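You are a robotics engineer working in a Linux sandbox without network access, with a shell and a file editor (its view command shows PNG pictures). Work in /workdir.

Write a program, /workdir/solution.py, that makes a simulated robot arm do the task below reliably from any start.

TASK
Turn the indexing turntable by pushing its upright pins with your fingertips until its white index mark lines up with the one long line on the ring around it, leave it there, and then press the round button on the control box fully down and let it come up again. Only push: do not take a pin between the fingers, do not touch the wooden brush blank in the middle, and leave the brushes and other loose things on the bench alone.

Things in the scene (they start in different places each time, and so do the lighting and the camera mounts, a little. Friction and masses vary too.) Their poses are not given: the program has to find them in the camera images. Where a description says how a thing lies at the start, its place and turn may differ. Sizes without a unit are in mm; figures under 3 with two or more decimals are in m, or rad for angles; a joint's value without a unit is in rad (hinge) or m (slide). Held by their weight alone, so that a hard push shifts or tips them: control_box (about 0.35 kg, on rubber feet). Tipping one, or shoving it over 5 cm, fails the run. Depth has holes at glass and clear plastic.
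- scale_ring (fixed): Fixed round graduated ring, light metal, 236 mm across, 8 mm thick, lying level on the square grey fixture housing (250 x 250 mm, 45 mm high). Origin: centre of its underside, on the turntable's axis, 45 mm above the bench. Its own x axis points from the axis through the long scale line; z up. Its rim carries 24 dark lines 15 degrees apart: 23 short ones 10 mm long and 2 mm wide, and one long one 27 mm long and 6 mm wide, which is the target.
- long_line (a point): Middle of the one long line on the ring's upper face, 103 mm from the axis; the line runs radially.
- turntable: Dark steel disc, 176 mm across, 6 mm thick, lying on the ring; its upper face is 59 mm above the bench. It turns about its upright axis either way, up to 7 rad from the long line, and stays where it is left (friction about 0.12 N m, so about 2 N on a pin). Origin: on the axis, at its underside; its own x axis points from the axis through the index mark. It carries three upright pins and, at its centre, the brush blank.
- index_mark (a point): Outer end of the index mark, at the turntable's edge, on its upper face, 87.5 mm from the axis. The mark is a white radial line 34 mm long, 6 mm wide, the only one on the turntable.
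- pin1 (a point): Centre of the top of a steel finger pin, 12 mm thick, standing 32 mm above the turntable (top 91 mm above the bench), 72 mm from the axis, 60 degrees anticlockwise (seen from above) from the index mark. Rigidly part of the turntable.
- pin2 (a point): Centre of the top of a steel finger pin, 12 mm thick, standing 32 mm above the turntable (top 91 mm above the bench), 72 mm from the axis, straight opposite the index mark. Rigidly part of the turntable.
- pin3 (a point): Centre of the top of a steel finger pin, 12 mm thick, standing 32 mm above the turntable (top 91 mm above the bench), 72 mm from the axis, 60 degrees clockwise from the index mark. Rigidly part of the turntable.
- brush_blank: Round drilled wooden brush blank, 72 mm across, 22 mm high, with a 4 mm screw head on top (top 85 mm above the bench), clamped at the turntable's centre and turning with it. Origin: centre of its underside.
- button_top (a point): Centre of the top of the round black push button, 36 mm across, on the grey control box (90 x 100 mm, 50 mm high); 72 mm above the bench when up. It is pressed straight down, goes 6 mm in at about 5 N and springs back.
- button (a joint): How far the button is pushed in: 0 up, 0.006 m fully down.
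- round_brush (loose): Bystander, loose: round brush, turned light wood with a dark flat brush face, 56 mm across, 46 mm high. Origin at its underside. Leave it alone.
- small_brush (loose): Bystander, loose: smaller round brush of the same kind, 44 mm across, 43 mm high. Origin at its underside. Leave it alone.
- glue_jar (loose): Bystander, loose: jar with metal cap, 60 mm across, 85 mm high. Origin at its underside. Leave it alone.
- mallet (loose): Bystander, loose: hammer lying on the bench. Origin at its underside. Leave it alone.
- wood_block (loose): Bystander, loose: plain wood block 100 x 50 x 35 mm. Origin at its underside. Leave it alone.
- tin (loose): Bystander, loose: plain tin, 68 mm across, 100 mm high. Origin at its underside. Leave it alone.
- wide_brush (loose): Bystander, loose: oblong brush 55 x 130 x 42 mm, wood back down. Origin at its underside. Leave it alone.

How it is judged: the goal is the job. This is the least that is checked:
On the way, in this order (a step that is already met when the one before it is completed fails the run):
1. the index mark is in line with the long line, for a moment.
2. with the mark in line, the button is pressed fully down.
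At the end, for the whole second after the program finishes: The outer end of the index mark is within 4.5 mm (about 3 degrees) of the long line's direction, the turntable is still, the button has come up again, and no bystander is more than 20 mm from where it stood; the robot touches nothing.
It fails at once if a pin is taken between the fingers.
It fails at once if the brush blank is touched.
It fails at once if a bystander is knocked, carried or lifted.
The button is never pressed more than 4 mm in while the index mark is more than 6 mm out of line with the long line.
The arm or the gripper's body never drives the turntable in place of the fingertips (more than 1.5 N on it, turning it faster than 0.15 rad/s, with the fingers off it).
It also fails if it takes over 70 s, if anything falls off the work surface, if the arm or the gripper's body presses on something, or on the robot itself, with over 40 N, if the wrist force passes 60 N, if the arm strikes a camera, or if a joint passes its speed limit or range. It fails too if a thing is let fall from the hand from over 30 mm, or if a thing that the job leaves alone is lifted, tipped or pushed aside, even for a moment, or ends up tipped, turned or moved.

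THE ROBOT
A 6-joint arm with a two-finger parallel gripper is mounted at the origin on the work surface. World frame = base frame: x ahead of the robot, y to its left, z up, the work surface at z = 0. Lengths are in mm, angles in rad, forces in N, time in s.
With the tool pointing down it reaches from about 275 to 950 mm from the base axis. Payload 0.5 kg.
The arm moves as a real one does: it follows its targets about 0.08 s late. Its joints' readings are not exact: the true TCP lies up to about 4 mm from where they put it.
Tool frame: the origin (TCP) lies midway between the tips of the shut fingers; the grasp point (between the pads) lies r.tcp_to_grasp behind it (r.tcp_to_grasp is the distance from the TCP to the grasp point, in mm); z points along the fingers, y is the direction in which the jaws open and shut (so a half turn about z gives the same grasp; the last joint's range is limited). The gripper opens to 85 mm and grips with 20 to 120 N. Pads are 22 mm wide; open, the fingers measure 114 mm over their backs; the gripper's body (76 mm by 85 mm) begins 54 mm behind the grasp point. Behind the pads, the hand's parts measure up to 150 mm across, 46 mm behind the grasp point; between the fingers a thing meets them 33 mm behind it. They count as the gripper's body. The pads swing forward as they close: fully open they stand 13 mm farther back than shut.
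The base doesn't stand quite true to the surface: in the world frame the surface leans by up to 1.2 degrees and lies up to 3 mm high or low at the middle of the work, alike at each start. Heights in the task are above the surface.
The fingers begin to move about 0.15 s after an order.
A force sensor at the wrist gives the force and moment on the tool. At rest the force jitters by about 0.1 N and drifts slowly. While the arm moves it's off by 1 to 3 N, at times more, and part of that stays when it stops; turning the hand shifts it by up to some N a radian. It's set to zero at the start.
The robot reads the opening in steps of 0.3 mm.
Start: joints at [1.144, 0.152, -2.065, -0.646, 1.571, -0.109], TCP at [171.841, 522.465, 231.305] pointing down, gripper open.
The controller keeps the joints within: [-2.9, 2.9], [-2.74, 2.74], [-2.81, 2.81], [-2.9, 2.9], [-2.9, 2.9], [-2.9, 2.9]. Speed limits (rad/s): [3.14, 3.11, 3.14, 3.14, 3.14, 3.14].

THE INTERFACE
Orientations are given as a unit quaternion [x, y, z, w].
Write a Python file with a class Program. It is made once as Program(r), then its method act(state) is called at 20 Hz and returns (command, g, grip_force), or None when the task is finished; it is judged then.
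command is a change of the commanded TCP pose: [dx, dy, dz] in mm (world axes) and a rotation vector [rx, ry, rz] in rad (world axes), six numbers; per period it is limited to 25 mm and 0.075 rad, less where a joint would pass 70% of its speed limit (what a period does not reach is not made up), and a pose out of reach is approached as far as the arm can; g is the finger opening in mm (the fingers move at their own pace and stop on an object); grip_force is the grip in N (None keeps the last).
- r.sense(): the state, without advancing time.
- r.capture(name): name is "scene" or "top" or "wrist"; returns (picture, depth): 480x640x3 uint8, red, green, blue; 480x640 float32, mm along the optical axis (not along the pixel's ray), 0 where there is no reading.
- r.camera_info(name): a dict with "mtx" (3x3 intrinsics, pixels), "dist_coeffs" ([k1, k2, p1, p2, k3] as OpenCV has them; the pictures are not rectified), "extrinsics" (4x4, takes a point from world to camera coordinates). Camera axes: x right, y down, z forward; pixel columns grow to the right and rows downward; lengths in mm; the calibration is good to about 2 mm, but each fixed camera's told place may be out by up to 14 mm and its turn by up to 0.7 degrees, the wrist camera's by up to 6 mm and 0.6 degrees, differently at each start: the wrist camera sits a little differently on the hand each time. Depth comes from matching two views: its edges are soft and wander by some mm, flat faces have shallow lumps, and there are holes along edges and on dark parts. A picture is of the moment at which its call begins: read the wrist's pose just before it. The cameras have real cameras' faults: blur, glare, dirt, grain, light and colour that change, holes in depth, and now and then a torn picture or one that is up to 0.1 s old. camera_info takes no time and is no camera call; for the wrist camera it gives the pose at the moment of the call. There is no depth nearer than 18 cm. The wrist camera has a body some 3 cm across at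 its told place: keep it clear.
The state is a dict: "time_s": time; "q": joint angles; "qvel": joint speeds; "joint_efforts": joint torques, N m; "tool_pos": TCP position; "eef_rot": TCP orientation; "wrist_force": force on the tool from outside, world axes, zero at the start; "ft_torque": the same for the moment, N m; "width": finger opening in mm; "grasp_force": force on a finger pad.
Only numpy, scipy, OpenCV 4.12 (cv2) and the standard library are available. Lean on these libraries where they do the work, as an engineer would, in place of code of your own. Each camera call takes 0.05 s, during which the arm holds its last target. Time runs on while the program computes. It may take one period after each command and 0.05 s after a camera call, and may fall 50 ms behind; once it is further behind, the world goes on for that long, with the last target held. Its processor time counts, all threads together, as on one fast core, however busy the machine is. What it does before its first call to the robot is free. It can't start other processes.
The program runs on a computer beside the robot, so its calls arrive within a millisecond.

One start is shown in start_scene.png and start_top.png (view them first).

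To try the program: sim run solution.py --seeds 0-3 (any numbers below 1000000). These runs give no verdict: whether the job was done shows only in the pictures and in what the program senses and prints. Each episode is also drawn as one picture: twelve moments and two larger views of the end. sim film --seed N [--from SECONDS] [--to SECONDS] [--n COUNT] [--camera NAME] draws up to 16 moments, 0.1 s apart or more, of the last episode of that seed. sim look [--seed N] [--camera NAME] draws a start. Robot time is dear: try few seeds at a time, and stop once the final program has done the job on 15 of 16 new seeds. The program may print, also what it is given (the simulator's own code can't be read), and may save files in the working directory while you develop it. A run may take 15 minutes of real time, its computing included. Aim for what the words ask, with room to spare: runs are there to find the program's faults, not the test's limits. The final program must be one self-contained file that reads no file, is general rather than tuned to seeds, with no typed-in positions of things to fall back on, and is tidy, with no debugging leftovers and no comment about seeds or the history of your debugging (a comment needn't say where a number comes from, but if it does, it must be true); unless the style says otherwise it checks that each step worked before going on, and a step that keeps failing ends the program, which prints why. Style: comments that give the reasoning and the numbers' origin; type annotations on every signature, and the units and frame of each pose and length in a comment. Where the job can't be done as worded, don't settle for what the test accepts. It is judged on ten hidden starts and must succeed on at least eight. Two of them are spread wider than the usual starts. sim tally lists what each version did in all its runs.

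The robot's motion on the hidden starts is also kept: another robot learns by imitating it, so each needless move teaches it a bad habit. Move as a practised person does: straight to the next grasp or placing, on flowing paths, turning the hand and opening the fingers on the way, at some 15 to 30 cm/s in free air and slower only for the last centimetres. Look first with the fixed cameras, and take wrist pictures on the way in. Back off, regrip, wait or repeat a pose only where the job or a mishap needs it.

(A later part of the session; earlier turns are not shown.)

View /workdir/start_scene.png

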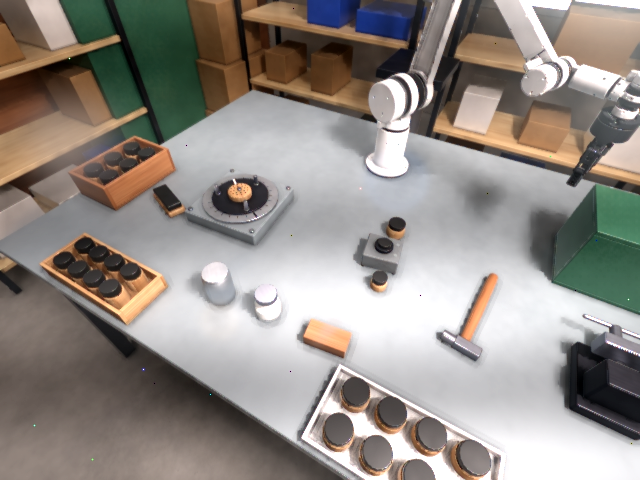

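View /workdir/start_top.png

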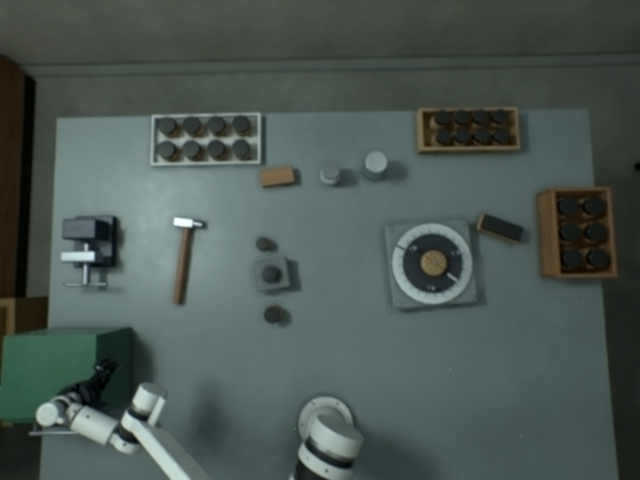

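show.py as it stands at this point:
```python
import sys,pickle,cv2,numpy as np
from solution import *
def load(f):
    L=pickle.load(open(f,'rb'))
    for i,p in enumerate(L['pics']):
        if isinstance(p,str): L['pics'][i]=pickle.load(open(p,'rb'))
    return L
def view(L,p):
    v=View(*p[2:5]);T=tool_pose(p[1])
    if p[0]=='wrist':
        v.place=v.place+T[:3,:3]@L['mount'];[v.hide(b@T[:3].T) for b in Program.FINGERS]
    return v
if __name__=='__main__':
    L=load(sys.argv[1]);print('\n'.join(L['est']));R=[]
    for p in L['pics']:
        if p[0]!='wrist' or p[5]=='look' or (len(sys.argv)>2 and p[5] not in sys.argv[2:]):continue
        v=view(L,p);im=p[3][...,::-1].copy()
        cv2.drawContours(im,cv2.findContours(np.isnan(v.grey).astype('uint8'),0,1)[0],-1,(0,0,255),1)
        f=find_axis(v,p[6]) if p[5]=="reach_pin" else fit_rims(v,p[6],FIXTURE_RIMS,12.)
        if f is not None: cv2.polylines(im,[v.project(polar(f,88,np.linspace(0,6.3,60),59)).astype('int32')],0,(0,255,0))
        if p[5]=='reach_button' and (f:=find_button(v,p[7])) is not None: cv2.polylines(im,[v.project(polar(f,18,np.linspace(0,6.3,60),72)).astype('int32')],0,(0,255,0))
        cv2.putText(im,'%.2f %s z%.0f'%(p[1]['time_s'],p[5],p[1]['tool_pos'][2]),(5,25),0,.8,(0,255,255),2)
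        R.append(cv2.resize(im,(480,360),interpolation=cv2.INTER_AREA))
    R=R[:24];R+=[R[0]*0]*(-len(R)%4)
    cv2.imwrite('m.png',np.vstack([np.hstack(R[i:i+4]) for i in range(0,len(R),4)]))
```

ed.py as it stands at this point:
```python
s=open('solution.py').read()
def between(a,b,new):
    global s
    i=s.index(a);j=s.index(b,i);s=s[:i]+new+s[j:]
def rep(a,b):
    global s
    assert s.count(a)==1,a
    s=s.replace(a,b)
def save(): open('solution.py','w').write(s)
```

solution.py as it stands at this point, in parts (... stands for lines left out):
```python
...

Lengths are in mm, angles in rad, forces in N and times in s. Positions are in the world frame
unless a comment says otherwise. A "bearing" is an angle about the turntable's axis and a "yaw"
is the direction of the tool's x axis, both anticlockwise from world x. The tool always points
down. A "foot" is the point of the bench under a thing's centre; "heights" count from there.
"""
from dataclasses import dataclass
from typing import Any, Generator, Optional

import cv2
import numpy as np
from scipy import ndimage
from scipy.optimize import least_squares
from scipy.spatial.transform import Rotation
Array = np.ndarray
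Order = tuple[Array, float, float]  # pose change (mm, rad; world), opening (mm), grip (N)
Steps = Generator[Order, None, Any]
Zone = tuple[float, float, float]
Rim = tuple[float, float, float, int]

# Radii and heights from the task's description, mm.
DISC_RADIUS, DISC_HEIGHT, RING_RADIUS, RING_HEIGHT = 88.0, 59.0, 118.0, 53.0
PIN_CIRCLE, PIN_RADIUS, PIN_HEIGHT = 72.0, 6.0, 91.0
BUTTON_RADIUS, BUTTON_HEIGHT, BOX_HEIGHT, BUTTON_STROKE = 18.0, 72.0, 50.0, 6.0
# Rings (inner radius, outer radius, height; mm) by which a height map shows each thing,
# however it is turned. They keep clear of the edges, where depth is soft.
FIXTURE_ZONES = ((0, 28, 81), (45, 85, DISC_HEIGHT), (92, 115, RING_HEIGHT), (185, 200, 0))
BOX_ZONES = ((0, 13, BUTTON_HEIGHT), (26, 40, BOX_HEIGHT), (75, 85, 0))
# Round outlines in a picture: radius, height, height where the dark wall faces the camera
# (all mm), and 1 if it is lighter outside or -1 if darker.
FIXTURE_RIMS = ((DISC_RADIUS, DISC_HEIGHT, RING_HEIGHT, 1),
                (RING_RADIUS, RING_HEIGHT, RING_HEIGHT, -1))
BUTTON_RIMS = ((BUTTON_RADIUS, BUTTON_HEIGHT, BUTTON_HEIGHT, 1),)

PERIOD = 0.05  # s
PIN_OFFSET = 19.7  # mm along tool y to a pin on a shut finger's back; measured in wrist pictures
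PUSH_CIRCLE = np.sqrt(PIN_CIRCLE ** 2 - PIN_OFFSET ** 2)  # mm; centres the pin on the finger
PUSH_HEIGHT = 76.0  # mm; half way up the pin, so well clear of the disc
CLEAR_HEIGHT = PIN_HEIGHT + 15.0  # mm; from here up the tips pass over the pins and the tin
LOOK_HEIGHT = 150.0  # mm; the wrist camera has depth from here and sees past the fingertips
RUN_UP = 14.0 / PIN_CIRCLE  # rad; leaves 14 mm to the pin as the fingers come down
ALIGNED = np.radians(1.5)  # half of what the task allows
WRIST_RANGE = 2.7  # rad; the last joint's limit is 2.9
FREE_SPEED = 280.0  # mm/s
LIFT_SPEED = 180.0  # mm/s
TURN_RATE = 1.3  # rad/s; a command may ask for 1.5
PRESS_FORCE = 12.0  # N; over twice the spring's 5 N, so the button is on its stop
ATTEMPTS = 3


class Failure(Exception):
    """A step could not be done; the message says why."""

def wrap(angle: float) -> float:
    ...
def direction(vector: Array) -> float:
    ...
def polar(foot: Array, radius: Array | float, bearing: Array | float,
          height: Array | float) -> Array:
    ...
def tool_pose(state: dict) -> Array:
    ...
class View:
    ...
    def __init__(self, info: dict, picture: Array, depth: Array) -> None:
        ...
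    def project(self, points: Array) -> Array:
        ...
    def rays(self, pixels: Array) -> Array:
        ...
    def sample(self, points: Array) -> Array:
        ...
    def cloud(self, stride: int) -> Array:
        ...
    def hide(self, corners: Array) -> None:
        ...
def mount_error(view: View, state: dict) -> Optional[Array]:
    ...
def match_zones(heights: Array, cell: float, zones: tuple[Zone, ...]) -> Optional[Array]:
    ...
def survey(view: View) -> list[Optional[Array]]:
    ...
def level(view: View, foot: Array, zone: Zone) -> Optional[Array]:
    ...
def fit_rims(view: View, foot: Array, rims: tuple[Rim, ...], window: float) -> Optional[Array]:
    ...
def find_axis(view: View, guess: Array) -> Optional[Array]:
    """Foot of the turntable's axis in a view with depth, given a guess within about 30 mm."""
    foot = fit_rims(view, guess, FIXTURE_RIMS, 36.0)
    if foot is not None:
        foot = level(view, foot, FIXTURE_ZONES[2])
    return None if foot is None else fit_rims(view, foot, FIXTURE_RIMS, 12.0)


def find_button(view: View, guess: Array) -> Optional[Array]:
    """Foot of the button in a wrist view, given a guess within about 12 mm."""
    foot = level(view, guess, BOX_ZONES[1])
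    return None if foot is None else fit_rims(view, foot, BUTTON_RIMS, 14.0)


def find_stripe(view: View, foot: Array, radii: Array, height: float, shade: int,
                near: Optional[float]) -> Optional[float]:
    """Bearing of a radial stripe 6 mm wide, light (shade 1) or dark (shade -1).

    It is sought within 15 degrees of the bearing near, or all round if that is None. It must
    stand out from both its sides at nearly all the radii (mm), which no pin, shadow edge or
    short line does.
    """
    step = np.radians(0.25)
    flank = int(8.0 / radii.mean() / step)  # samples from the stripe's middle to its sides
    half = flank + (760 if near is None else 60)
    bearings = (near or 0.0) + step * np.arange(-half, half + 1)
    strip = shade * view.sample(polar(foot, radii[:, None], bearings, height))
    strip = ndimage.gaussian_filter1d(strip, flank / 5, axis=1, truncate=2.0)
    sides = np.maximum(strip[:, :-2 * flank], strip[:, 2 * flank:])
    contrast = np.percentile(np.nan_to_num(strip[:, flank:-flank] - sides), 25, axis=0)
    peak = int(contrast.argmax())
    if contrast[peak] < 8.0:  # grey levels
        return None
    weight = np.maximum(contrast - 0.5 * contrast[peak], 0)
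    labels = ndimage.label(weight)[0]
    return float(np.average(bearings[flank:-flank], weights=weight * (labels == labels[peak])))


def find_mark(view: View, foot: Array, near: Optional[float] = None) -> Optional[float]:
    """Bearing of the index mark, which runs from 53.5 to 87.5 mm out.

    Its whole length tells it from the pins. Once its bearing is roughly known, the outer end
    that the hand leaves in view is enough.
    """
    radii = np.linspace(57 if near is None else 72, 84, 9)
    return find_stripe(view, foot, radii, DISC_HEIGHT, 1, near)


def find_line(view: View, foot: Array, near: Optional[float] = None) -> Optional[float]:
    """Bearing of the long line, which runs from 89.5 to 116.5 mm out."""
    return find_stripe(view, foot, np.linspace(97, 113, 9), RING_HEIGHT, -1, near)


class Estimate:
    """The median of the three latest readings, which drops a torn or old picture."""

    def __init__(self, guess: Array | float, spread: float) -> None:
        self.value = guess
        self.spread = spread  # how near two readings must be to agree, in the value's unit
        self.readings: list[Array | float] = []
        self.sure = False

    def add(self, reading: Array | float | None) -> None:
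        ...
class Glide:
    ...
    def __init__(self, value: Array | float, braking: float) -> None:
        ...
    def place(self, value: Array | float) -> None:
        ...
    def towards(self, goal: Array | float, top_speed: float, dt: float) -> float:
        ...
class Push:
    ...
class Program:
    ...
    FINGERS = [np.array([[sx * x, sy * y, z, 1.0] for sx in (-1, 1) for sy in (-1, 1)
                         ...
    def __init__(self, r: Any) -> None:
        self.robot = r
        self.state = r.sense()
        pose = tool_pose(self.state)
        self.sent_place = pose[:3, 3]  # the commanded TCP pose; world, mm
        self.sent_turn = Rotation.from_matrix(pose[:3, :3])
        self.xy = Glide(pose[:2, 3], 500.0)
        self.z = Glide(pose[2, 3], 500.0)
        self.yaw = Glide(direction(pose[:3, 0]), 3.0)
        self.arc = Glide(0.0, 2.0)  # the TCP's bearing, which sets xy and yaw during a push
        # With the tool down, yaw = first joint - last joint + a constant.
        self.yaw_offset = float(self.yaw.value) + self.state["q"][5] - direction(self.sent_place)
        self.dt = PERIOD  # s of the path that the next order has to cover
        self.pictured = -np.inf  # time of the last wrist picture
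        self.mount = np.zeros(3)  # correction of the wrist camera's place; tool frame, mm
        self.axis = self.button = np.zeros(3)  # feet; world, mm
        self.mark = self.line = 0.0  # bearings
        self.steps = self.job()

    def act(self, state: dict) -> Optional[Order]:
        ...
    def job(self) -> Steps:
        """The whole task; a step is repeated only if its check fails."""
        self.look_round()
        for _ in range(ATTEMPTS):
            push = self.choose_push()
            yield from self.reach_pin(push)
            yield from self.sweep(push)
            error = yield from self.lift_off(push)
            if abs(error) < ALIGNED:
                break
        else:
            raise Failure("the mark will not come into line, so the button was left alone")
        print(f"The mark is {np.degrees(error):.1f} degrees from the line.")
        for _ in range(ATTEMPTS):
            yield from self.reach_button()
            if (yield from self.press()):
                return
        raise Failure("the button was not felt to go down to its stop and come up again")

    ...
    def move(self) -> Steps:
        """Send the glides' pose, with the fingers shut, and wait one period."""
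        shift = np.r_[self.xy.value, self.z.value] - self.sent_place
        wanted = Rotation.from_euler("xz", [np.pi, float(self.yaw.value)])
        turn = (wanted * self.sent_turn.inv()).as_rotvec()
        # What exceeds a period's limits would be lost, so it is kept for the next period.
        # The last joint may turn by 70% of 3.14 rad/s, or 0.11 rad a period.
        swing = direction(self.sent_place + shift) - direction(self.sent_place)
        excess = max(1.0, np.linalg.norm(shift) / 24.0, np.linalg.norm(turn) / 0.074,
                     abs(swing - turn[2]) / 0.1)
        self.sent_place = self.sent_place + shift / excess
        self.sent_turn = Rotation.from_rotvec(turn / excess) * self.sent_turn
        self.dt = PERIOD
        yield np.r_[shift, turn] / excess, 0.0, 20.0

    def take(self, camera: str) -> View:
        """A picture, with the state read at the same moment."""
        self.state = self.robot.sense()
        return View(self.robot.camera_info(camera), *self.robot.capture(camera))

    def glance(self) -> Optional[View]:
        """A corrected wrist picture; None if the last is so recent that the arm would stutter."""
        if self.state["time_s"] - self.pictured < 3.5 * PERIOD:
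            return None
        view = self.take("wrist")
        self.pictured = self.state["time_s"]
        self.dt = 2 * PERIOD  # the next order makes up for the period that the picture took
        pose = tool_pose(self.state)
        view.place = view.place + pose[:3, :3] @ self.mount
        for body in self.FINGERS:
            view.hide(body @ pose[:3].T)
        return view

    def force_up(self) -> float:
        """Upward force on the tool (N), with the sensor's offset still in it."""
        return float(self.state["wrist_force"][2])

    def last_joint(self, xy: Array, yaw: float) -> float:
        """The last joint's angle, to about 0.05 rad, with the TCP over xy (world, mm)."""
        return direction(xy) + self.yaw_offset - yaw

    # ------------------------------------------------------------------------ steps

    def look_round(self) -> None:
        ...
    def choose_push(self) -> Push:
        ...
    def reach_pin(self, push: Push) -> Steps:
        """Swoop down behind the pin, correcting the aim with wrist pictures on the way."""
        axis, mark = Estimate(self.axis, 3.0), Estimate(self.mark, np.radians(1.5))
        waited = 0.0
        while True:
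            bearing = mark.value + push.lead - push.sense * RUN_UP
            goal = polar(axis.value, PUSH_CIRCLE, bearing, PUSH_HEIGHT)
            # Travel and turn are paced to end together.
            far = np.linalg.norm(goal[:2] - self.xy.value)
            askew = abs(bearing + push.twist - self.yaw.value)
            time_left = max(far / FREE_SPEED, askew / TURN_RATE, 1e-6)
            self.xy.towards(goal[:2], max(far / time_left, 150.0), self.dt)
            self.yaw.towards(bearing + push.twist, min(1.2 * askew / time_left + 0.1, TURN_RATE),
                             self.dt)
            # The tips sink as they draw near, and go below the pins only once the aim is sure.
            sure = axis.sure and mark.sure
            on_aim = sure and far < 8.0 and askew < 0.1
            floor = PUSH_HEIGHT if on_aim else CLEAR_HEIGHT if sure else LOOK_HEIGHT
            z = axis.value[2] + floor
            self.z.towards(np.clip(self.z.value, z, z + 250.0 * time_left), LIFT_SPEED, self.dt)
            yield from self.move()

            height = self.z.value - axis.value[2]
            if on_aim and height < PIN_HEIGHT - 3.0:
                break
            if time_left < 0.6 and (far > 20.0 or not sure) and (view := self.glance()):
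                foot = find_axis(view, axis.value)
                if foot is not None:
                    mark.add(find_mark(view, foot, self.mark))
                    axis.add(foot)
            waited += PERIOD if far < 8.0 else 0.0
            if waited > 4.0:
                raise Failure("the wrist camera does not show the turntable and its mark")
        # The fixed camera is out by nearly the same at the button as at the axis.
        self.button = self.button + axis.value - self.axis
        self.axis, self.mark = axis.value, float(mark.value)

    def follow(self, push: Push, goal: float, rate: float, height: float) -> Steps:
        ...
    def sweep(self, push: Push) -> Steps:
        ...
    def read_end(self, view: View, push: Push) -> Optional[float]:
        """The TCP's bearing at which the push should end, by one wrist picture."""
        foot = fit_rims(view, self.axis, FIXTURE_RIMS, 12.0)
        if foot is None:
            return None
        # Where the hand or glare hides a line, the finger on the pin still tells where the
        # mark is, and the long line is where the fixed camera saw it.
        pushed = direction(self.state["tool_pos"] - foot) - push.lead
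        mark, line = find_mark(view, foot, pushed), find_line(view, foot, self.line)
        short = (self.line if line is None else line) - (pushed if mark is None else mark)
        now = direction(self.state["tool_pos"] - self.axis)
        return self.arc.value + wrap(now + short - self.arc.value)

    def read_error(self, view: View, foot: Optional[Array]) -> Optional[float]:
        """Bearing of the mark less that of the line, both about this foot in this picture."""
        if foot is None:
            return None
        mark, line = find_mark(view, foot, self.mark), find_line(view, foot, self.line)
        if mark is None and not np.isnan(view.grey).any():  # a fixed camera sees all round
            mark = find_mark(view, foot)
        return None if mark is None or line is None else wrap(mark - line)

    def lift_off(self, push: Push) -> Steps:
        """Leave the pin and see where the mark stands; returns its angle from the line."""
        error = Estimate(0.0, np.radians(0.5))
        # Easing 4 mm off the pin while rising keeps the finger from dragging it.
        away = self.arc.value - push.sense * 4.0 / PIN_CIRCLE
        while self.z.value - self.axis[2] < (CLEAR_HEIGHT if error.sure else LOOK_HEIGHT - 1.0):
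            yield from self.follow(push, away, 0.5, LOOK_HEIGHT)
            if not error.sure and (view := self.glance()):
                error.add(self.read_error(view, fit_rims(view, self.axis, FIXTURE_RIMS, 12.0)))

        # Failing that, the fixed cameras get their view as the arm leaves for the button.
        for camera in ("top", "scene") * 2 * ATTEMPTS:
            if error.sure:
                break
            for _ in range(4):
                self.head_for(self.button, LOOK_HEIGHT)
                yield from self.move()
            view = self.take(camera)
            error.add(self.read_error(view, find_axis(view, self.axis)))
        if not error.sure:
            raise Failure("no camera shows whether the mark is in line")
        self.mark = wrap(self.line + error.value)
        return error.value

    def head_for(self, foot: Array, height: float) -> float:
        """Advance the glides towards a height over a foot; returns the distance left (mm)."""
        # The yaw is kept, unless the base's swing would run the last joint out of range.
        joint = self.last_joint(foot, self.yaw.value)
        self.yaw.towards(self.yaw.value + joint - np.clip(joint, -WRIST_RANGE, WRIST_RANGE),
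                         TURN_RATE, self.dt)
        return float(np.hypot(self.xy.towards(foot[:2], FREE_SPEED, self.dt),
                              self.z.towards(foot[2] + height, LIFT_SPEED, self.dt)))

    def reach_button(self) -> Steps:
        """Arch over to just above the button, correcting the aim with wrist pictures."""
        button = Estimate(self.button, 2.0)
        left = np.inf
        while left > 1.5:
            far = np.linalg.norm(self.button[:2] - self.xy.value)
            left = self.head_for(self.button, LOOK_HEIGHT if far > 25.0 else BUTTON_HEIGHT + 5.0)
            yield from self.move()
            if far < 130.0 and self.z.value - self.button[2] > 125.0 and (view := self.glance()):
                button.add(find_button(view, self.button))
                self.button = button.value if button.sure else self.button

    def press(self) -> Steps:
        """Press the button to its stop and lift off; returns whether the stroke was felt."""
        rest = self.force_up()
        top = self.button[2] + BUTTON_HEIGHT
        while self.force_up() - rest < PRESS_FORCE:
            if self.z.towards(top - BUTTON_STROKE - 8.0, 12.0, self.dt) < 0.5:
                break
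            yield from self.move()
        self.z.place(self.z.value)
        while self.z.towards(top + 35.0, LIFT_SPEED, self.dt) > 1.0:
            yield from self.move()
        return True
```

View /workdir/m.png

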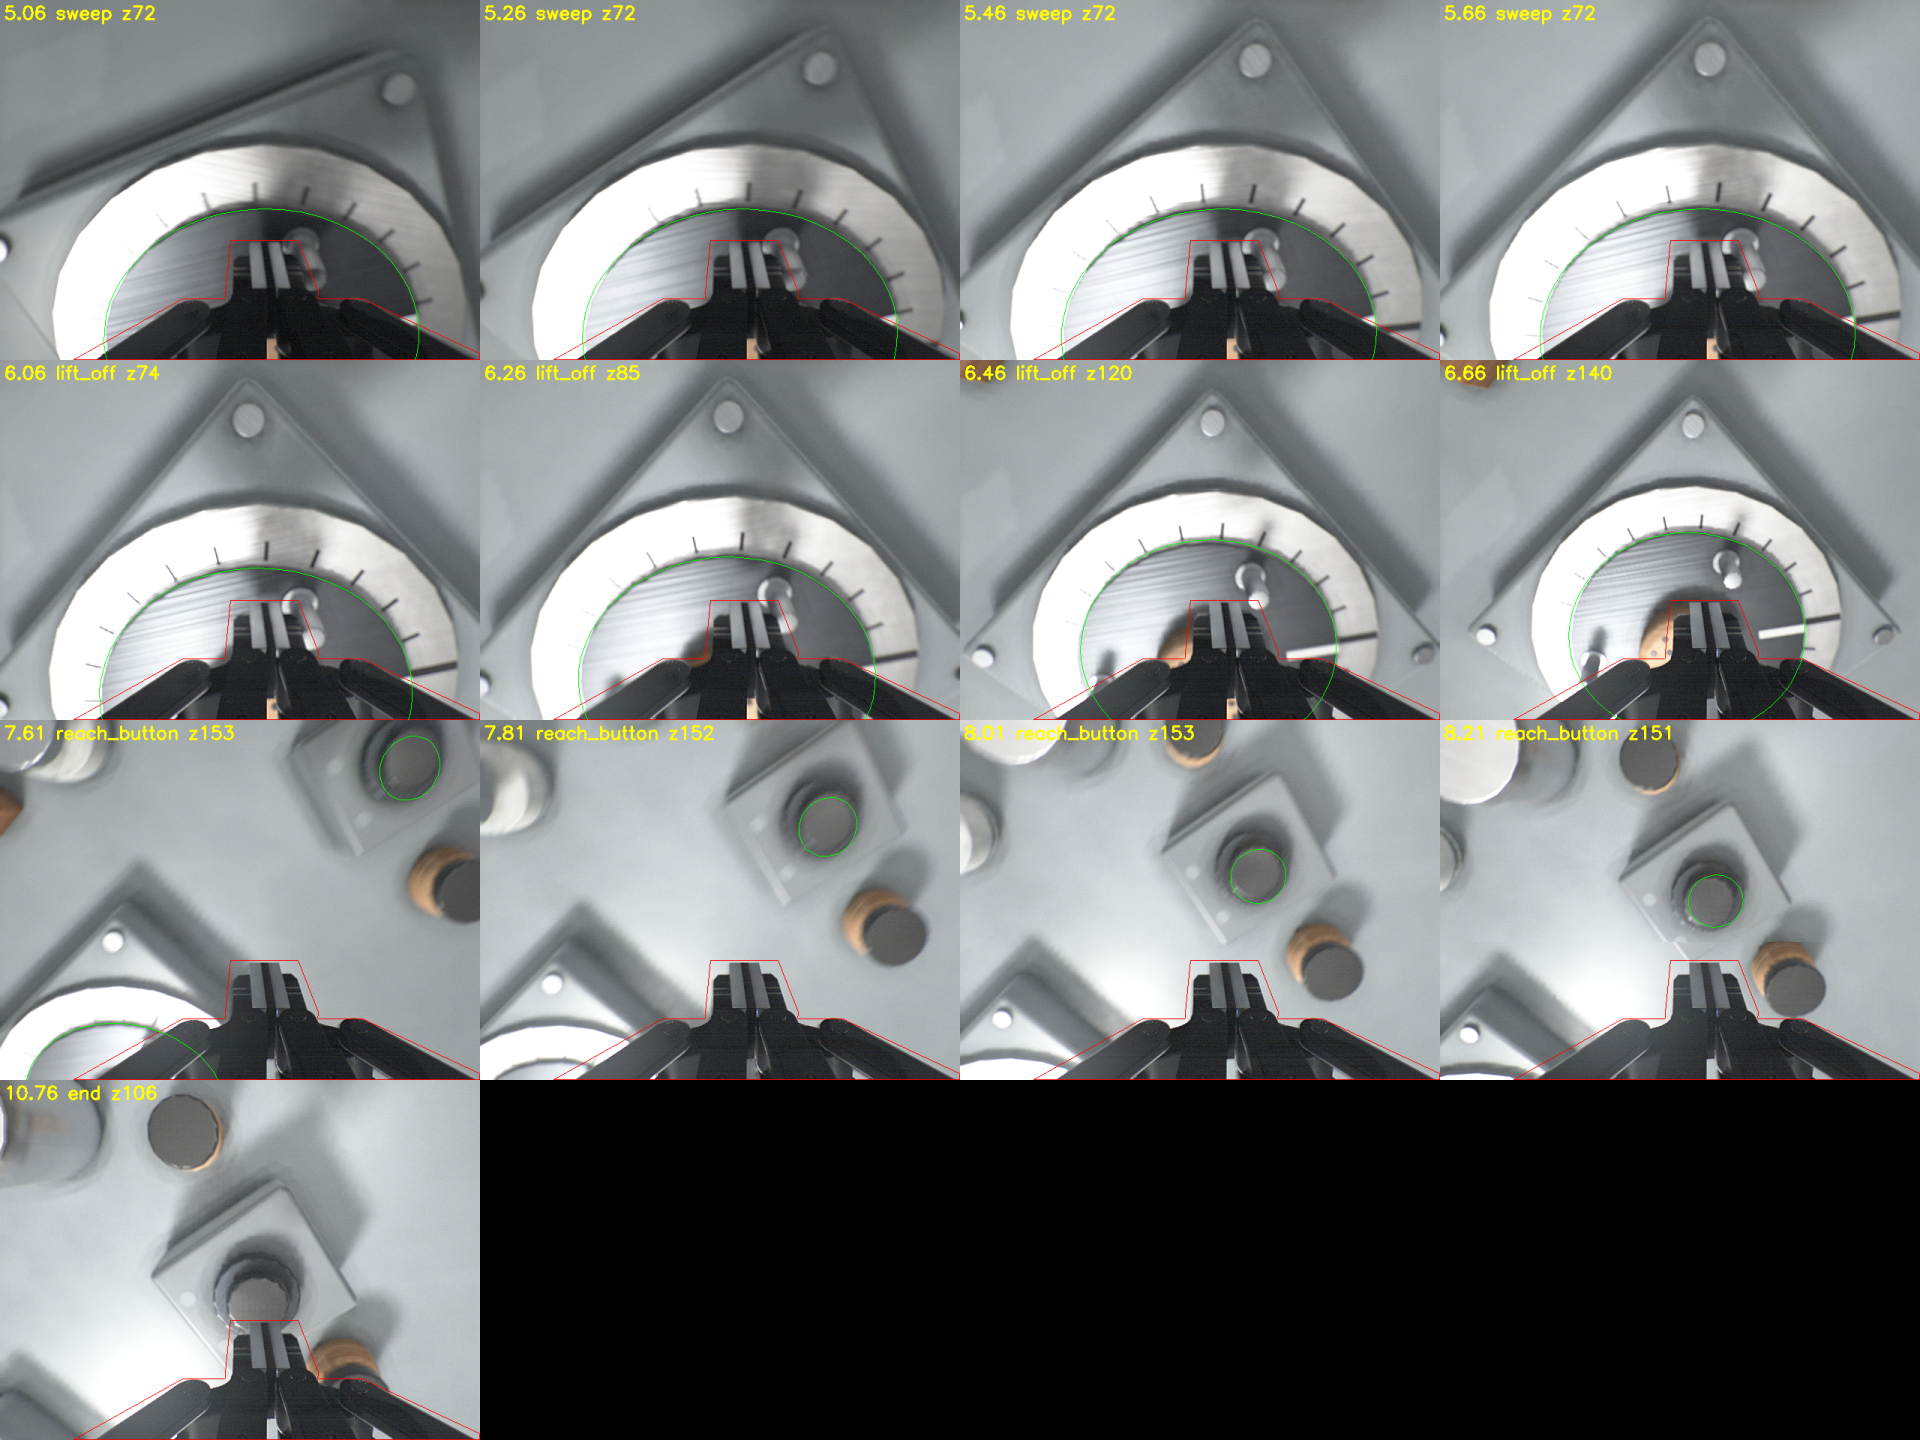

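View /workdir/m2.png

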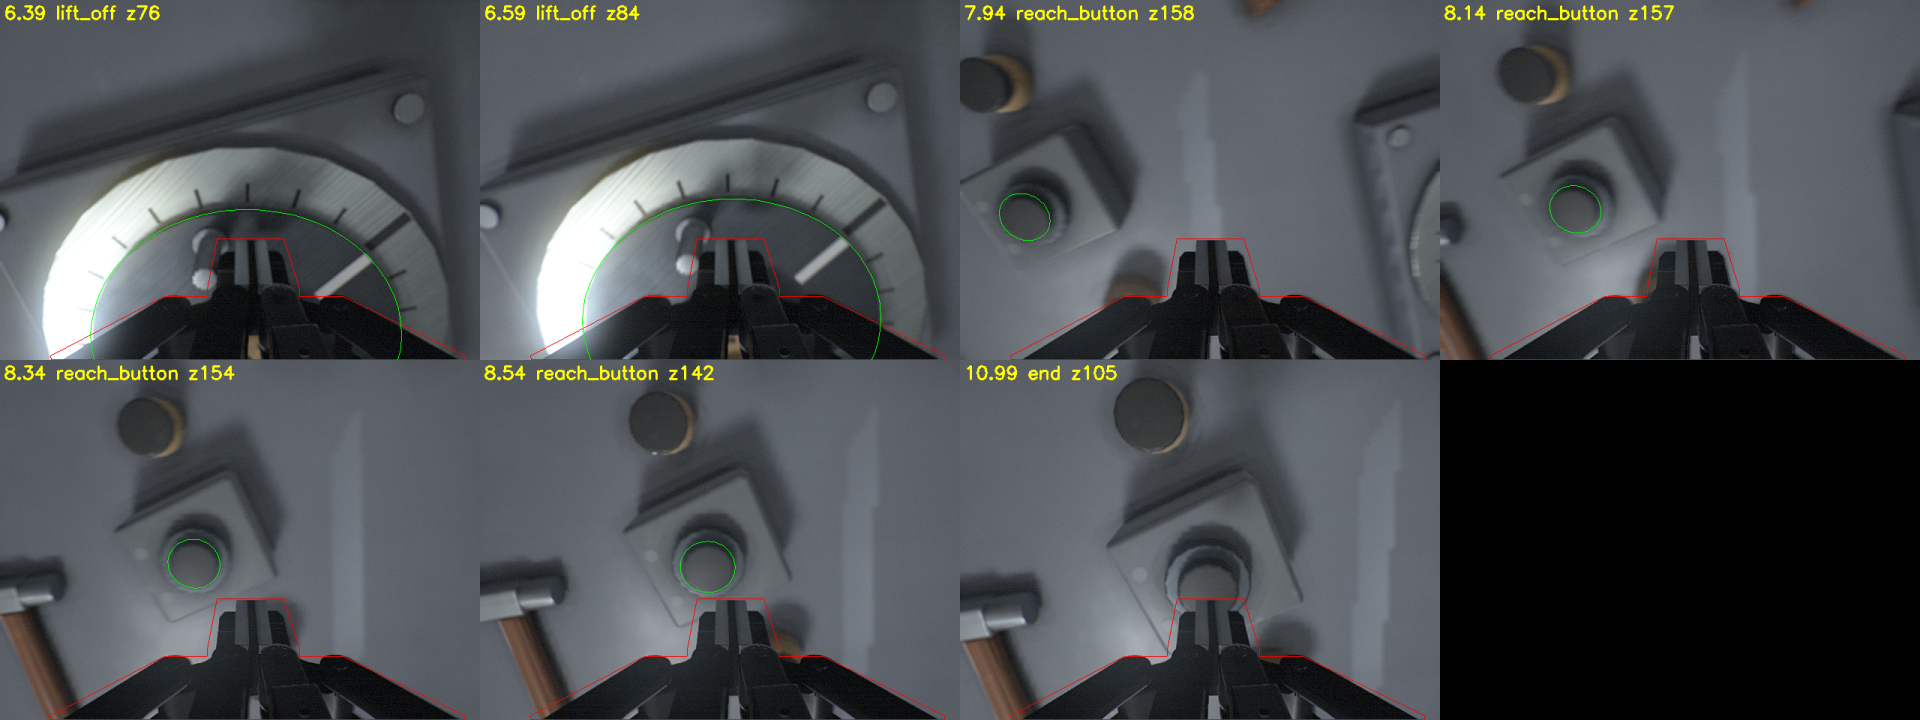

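```bash
cd /workdir; cat > t3.py <<'E'
from show import *
np.set_printoptions(precision=1,suppress=True)
R=[];dg=lambda a: None if a is None else round(np.degrees(wrap(a)),2)
for fn in sys.argv[1:]:
  L=load(fn)
  for p in L['pics']:
    v=view(L,p)
    if p[5] in('sweep','lift_off') and p[0]=='wrist':
        f=fit_rims(v,p[6],FIXTURE_RIMS,12.);print(p[5],f,dg(direction(p[1]['tool_pos']-f)),dg(find_mark(v,f,p[9])),dg(find_line(v,f,p[9])),dg(p[9]))
    if p[5]!='reach_button':continue
    f=level(v,p[7],BOX_ZONES[1]);P=v.cloud(1)-f;k=np.hypot(*P[:,:2].T)<40
    T=P[k&(P[:,2]>67)];print(f,find_button(v,p[7]),T.mean(0)+f,len(T),T[:,:2].std(0))
    H=np.zeros((120,120));k=(abs(P[:,:2])<59).all(1);np.maximum.at(H,tuple((P[k,:2]+60).astype(int).T),P[k,2])
    R.append(cv2.resize(cv2.applyColorMap(np.clip((H-40)*7,0,255).astype('uint8'),cv2.COLORMAP_TURBO),None,fx=3,fy=3,interpolation=0))
cv2.imwrite('m.png',np.vstack([np.hstack(R[:4]),np.hstack(R[4:8])]))
E
python3 t3.py d/r_519_137.pkl d/r_566_-108.pkl
```

View /workdir/m.png

```text
sweep [520.7 137.7  -2.6] -17.44 None None -121.18
sweep [521.  138.2  -2.6] -28.89 None None -121.18
sweep [520.9 138.1  -2.6] -36.68 None None -121.18
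sweep [520.9 138.2  -2.6] -41.12 None -118.09 -121.18
lift_off [521.  138.2  -2.6] -44.84 None -119.46 -121.18
lift_off [521.1 138.3  -2.6] -46.82 None -119.21 -121.18
lift_off [520.9 137.4  -2.6] -44.47 None -122.4 -121.18
lift_off [521.7 138.8  -2.6] -44.93 -120.57 -119.77 -121.18
[ 600.7 -200.9   -0.5] [ 603.4 -195.2   -0.5] [ 608.3 -197.    71. ] 5234 [8.8 8.9]
[ 600.8 -201.    -0.1] [ 603.9 -197.2   -0.1] [ 608.2 -197.9   71.5] 4455 [8.7 8.8]
[ 603.8 -196.2    0.2] [ 603.8 -198.6    0.2] [ 608.2 -198.6   71.7] 3949 [8.9 8.7]
[ 603.9 -197.3    0.5] [ 604.7 -202.2    0.5] [ 608.  -198.4   72.4] 3855 [9.1 9.3]
sweep [ 564.6 -106.6   -0.6] -31.97 None -47.66 -47.38
sweep [ 564.6 -106.9   -0.6] -22.11 None -47.51 -47.38
sweep [ 564.6 -106.9   -0.6] -14.92 -59.25 -47.45 -47.38
sweep [ 564.6 -106.9   -0.6] -10.1 -54.48 -47.44 -47.38
lift_off [ 564.7 -106.8   -0.6] -3.22 -47.73 -47.44 -47.38
lift_off [ 564.6 -106.9   -0.6] -2.28 -46.88 -47.27 -47.38
[618.1 304.4  -0.5] [620.4 300.2  -0.5] [619.4 300.2  70.8] 3170 [8.7 9. ]
[618.  303.6  -0.8] [619.8 299.2  -0.8] [619.5 300.7  70.7] 3185 [8.8 8.9]
[620.  299.8  -0.9] [620.3 300.7  -0.9] [619.8 301.   71. ] 3343 [9.  9.1]
[620.2 300.3  -1. ] [620.  301.5  -1. ] [619.4 301.6  70.9] 3718 [9.3 8.8]
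```

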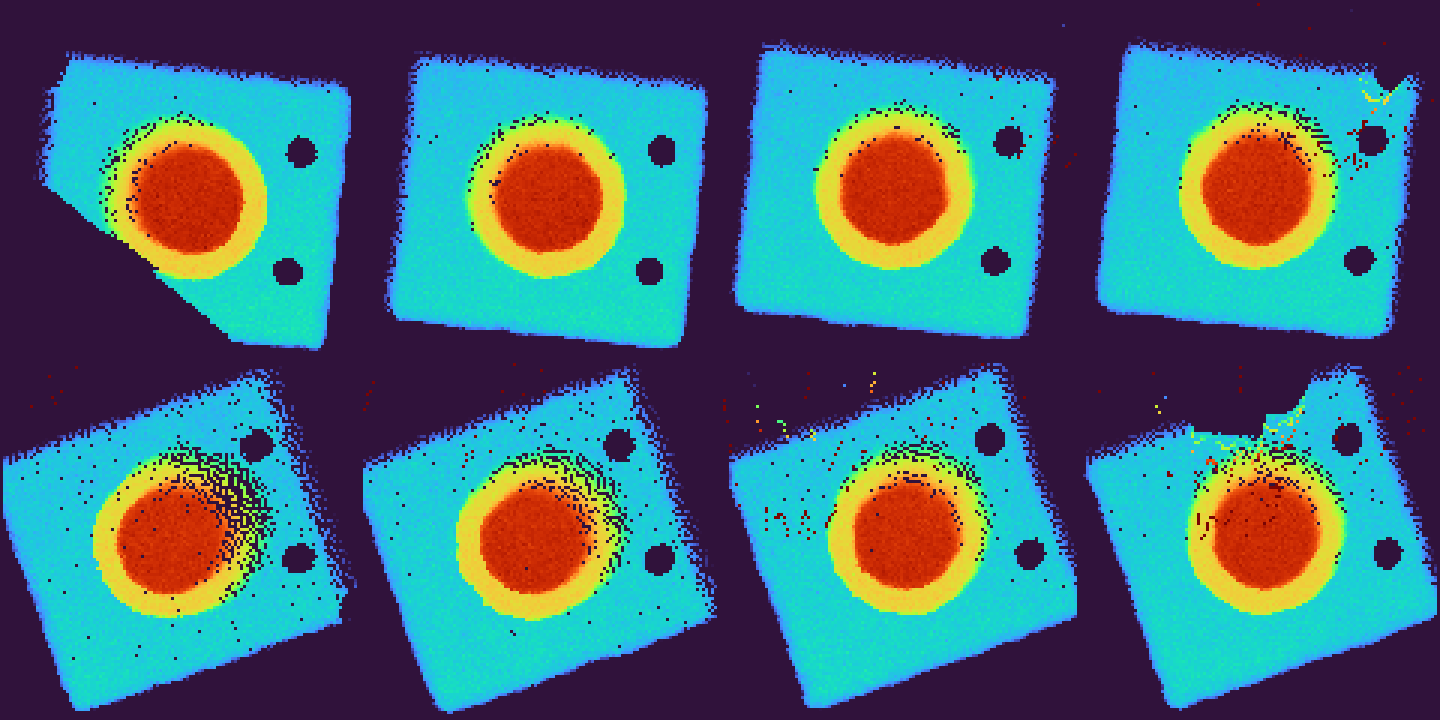

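```bash
cd /workdir; cat > e3.py <<'E'
from ed import *
import ed
rep("BUTTON_RIMS = ((BUTTON_RADIUS, BUTTON_HEIGHT, BUTTON_HEIGHT, 1),)\n","")
rep("BUTTON_RADIUS, BUTTON_HEIGHT, BOX_HEIGHT, BUTTON_STROKE = 18.0, 72.0","BUTTON_HEIGHT, BOX_HEIGHT, BUTTON_STROKE = 72.0")
rep("PIN_CIRCLE, PIN_RADIUS, PIN_HEIGHT = 72.0, 6.0, 91.0","PIN_CIRCLE, PIN_HEIGHT = 72.0, 91.0")
rep("PRESS_FORCE = 12.0  # N; over twice","PRESS_SPEED = 15.0  # mm/s; slow, as the arm runs on for a moment after meeting the stop\nPRESS_FORCE = 10.0  # N; twice")
rep("FREE_SPEED = 280.0","NEAREST_REACH = 300.0  # mm from the base axis; the arm's limit is about 275\nFREE_SPEED = 280.0")
rep("from typing","from itertools import cycle\nfrom typing")
rep('''        shift = np.r_[self.xy.value, self.z.value] - self.sent_place
''','''        xy = self.xy.value * max(1.0, NEAREST_REACH / np.linalg.norm(self.xy.value))
        shift = np.r_[xy, self.z.value] - self.sent_place
''')
between("def find_button","def find_stripe",'''def find_button(view: View, guess: Array) -> Optional[Array]:
    """Foot of the button in a wrist view's depth, given a guess within about 15 mm."""
    foot = level(view, guess, BOX_ZONES[1])
    if foot is None:
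        return None
    points = view.cloud(3) - foot
    # In depth, the button and its collar form a disc 50 mm across, 12 mm or more above the box.
    raised = points[(np.linalg.norm(points[:, :2], axis=1) < 42.0)
                    & (points[:, 2] > BOX_HEIGHT + 10.0) & (points[:, 2] < BUTTON_HEIGHT + 5.0), :2]
    # A whole disc spreads by half its radius in every direction; a partly hidden one by less.
    if len(raised) < 150 or np.linalg.eigvalsh(np.cov(raised.T))[0] < 10.5 ** 2:
        return None
    return foot + np.r_[raised.mean(axis=0), 0.0]


''')
between("    sides = np.maximum(strip","def find_mark",'''    middle = strip[:, flank:-flank]
    sides = np.fmax(strip[:, :-2 * flank], strip[:, 2 * flank:])  # one of them may be unseen
    contrast = np.percentile(np.nan_to_num(middle - sides), 25, axis=0)
    peak = int(contrast.argmax())
    if contrast[peak] < 8.0:  # grey levels
        return None
    weight = np.maximum(contrast - 0.5 * contrast[peak], 0)
    labels = ndimage.label(weight)[0]
    stripe = labels == labels[peak]
    if np.isnan(middle[:, ndimage.binary_dilation(stripe, iterations=2)]).any():
        return None  # partly hidden, so its middle would be misjudged
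    return float(np.average(bearings[flank:-flank], weights=weight * stripe))


''')
between('''    """Bearing of the long line, which''',"class Estimate",'''    """Bearing of the long line, from the part of it that reaches beyond the short ones."""
    return find_stripe(view, foot, np.linspace(100, 112, 9), RING_HEIGHT, -1, near)


''')
rep("# how near two readings must be to agree, in the value's unit","# two readings this near the median make it sure; value's unit")
between("    def glance(","    def force_up",'''    def glance(self, camera: str = "wrist") -> Optional[View]:
        """A picture on the move; None if the last is so recent that the arm would stutter."""
        if self.state["time_s"] - self.pictured < 3.5 * PERIOD:
            return None
        view = self.take(camera)
        self.pictured = self.state["time_s"]
        self.dt = 2 * PERIOD  # the next order makes up for the period that the picture took
        if camera == "wrist":
            pose = tool_pose(self.state)
            view.place = view.place + pose[:3, :3] @ self.mount
            for body in self.FINGERS:
                view.hide(body @ pose[:3].T)
        return view

''')
between("    def force_up","    def last_joint",'''    def feel(self) -> tuple[float, float]:
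        """The TCP's z (world, mm) and the upward force on it (N, with the sensor's offset)."""
        return float(self.state["tool_pos"][2]), float(self.state["wrist_force"][2])

    def bearing(self) -> float:
        """The TCP's measured bearing, in the same turn as the commanded one."""
        return self.arc.value + wrap(direction(self.state["tool_pos"] - self.axis) - self.arc.value)

''')
rep("# time of the last wrist picture","# time of the last picture on the move")
rep("(far > 20.0 or not sure)","(far > 8.0 or not sure)")
between("        pushed = direction(","    def head_for",'''        pushed = direction(self.state["tool_pos"] - foot) - push.lead
        mark, line = find_mark(view, foot, pushed), find_line(view, foot, self.line)
        if mark is None or abs(wrap(mark - self.mark)) < ALIGNED:  # unseen, or not yet moving
            mark = pushed
        return self.bearing() + wrap((self.line if line is None else line) - mark)

    def read_error(self, view: View, close: bool) -> Optional[float]:
        """Bearing of the mark less that of the line, both from this one picture.

        A close view, from the wrist, has no depth and shows only a part of the turntable.
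        """
        foot = fit_rims(view, self.axis, FIXTURE_RIMS, 12.0) if close else find_axis(view, self.axis)
        if foot is None:
            return None
        mark = find_mark(view, foot, self.mark if close else None)
        line = find_line(view, foot, self.line)
        return None if mark is None or line is None else wrap(mark - line)

    def lift_off(self, push: Push) -> Steps:
        """Leave the pin and see where the mark stands; returns its angle from the line."""
        error = Estimate(0.0, np.radians(0.5))
        stop, began = float(self.arc.value), self.state["time_s"]
        fixed_cameras = cycle(("top", "scene"))
        clear = False
        while not (clear and error.sure):
            # The arm sways by some mm when it lifts fast, so the finger first eases off the pin.
            gap = push.sense * (stop - self.bearing()) * PIN_CIRCLE  # mm
            if clear:
                self.head_for(self.button, LOOK_HEIGHT)
                yield from self.move()
            else:
                eased = push.sense * (stop - self.arc.value) * PIN_CIRCLE > 3.0
                yield from self.follow(push, stop - push.sense * 10.0 / PIN_CIRCLE, TURN_RATE,
                                       LOOK_HEIGHT if eased else PUSH_HEIGHT + 3.0)
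            clear = self.z.value - self.axis[2] > CLEAR_HEIGHT

            # If the wrist camera can't tell, the fixed ones get their view as the arm leaves.
            close = np.linalg.norm(self.xy.value - self.axis[:2]) < 150.0
            if not error.sure and (clear or gap > 2.0):
                view = self.glance("wrist" if close else next(fixed_cameras))
                error.add(view and self.read_error(view, close))
            if self.state["time_s"] - began > 5.0:
                raise Failure("no camera shows whether the mark is in line")
        self.mark = wrap(self.line + error.value)
        return error.value

''')
i=ed.s.index("    def reach_button")
ed.s=ed.s[:i]+'''    def reach_button(self) -> Steps:
        """Arch over to just above the button, correcting the aim with wrist pictures."""
        button = Estimate(self.button, 2.0)
        waited = 0.0
        while True:
            far = np.linalg.norm(self.button[:2] - self.xy.value)
            # The button is wide enough to be tried on the fixed camera's word, if need be.
            down = far < 45.0 and (button.sure or waited > 0.5)
            left = self.head_for(self.button, BUTTON_HEIGHT + 4.0 if down else LOOK_HEIGHT)
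            yield from self.move()
            if left < 1.5:
                if down:
                    return
                waited += PERIOD
            if far < 130.0 and self.z.value - self.button[2] > 135.0 and (view := self.glance()):
                button.add(find_button(view, self.button))
                self.button = button.value if button.sure else self.button

    def press(self) -> Steps:
        """Press the button to its stop and lift off; returns whether both ways were felt."""
        top = self.button[2] + BUTTON_HEIGHT  # world z, mm
        rest = self.feel()[1]
        going, coming = [self.feel()], []
        while going[-1][1] - rest < PRESS_FORCE and going[-1][0] > top - 2 * BUTTON_STROKE:
            if self.z.towards(top - 3 * BUTTON_STROKE, PRESS_SPEED, self.dt) < 1.0:
                break
            yield from self.move()
            going.append(self.feel())

        # The finger lets the button rise under it, and only then speeds away.
        left = np.inf
        while left > 1.0:
            left = self.z.towards(top + 30.0, 40.0 if self.z.value < top else LIFT_SPEED, self.dt)
            yield from self.move()
            coming.append(self.feel())

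        # Half a stroke above the stop only the button's spring can push on the finger.
        bottom, force = going[-1]
        sprung = [any(abs(z - bottom - BUTTON_STROKE / 2) < 1.5 and f - free > 1.0 for z, f in way)
                  for way, free in ((going, rest), (coming, coming[-1][1]))]
        return force - rest >= PRESS_FORCE and all(sprung)
'''
rep('''            if (yield from self.press()):
''','''            if (yield from self.press()):
                print("The button went down to its stop and came up again.")
''')
save()
E
python3 e3.py; python3 t3.py d/r_519_137.pkl d/r_566_-108.pkl; cat > t4.py <<'E'
from solution import *
import glob,pickle
for f in sorted(glob.glob('d/s*')):
    D=pickle.load(open(f,'rb'));o=[]
    for n in('top','scene'):
      for k in (0,1):
        v=View(*D[n][k]);a,b=survey(v);g=find_axis(v,a);a=a if g is None else g
        o.append([None if x is None else round(float(np.degrees(wrap(x))),1) for x in(find_mark(v,a),find_line(v,a))])
    print(*o,*[mount_error(View(*D['wrist'][k]),D['state']).round(1) for k in(0,1)])
E
python3 t4.py
```

```text
sweep [520.7 137.7  -2.6] -17.44 None None -121.18
sweep [521.  138.2  -2.6] -28.89 None None -121.18
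sweep [520.9 138.1  -2.6] -36.68 None None -121.18
sweep [520.9 138.2  -2.6] -41.12 None -119.25 -121.18
lift_off [521.  138.2  -2.6] -44.84 None -119.48 -121.18
lift_off [521.1 138.3  -2.6] -46.82 None -119.23 -121.18
lift_off [520.9 137.4  -2.6] -44.47 None -122.39 -121.18
lift_off [521.7 138.8  -2.6] -44.93 -120.57 -119.78 -121.18
[ 600.7 -200.9   -0.5] [ 609.9 -195.3   -0.5] [ 608.3 -197.    71. ] 5234 [8.8 8.9]
[ 600.8 -201.    -0.1] [ 609.8 -197.2   -0.1] [ 608.2 -197.9   71.5] 4455 [8.7 8.8]
[ 603.8 -196.2    0.2] [ 610.2 -198.8    0.2] [ 608.2 -198.6   71.7] 3949 [8.9 8.7]
[ 603.9 -197.3    0.5] [ 610.  -199.8    0.5] [ 608.  -198.4   72.4] 3855 [9.1 9.3]
sweep [ 564.6 -106.6   -0.6] -31.97 None -47.67 -47.38
sweep [ 564.6 -106.9   -0.6] -22.11 None -47.53 -47.38
sweep [ 564.6 -106.9   -0.6] -14.92 -59.25 -47.44 -47.38
sweep [ 564.6 -106.9   -0.6] -10.1 -54.48 -47.44 -47.38
lift_off [ 564.7 -106.8   -0.6] -3.22 -47.73 -47.43 -47.38
lift_off [ 564.6 -106.9   -0.6] -2.28 -46.88 -47.28 -47.38
[618.1 304.4  -0.5] [621.2 297.8  -0.5] [619.4 300.2  70.8] 3170 [8.7 9. ]
[618.  303.6  -0.8] [621.8 299.1  -0.8] [619.5 300.7  70.7] 3185 [8.8 8.9]
[620.  299.8  -0.9] [621.7 300.5  -0.9] [619.8 301.   71. ] 3343 [9.  9.1]
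[620.2 300.3  -1. ] [622.  301.2  -1. ] [619.4 301.6  70.9] 3718 [9.3 8.8]
[45.1, -121.1] [45.2, -121.1] [44.8, -120.7] [44.9, -120.6] [ 4.  -3.5  3.5] [ 2.9 -3.5  4.3]
[-144.4, -47.4] [-144.4, -47.4] [-143.9, -47.8] [-143.8, -47.7] [2.7 3.  3.2] [3.  2.9 2.9]
[-167.3, -35.4] [-167.1, -35.6] [-166.6, -35.5] [-166.6, -35.4] [ 5.5 -2.1  0.6] [ 4.9 -2.2  1.1]
Traceback (most recent call last):
  File "/workdir/t4.py", line 9, in <module>
    print(*o,*[mount_error(View(*D['wrist'][k]),D['state']).round(1) for k in(0,1)])
               ^^^^^^^^^^^^^^^^^^^^^^^^^^^^^^^^^^^^^^^^^^^^^^^^^^
AttributeError: 'NoneType' object has no attribute 'round'
```

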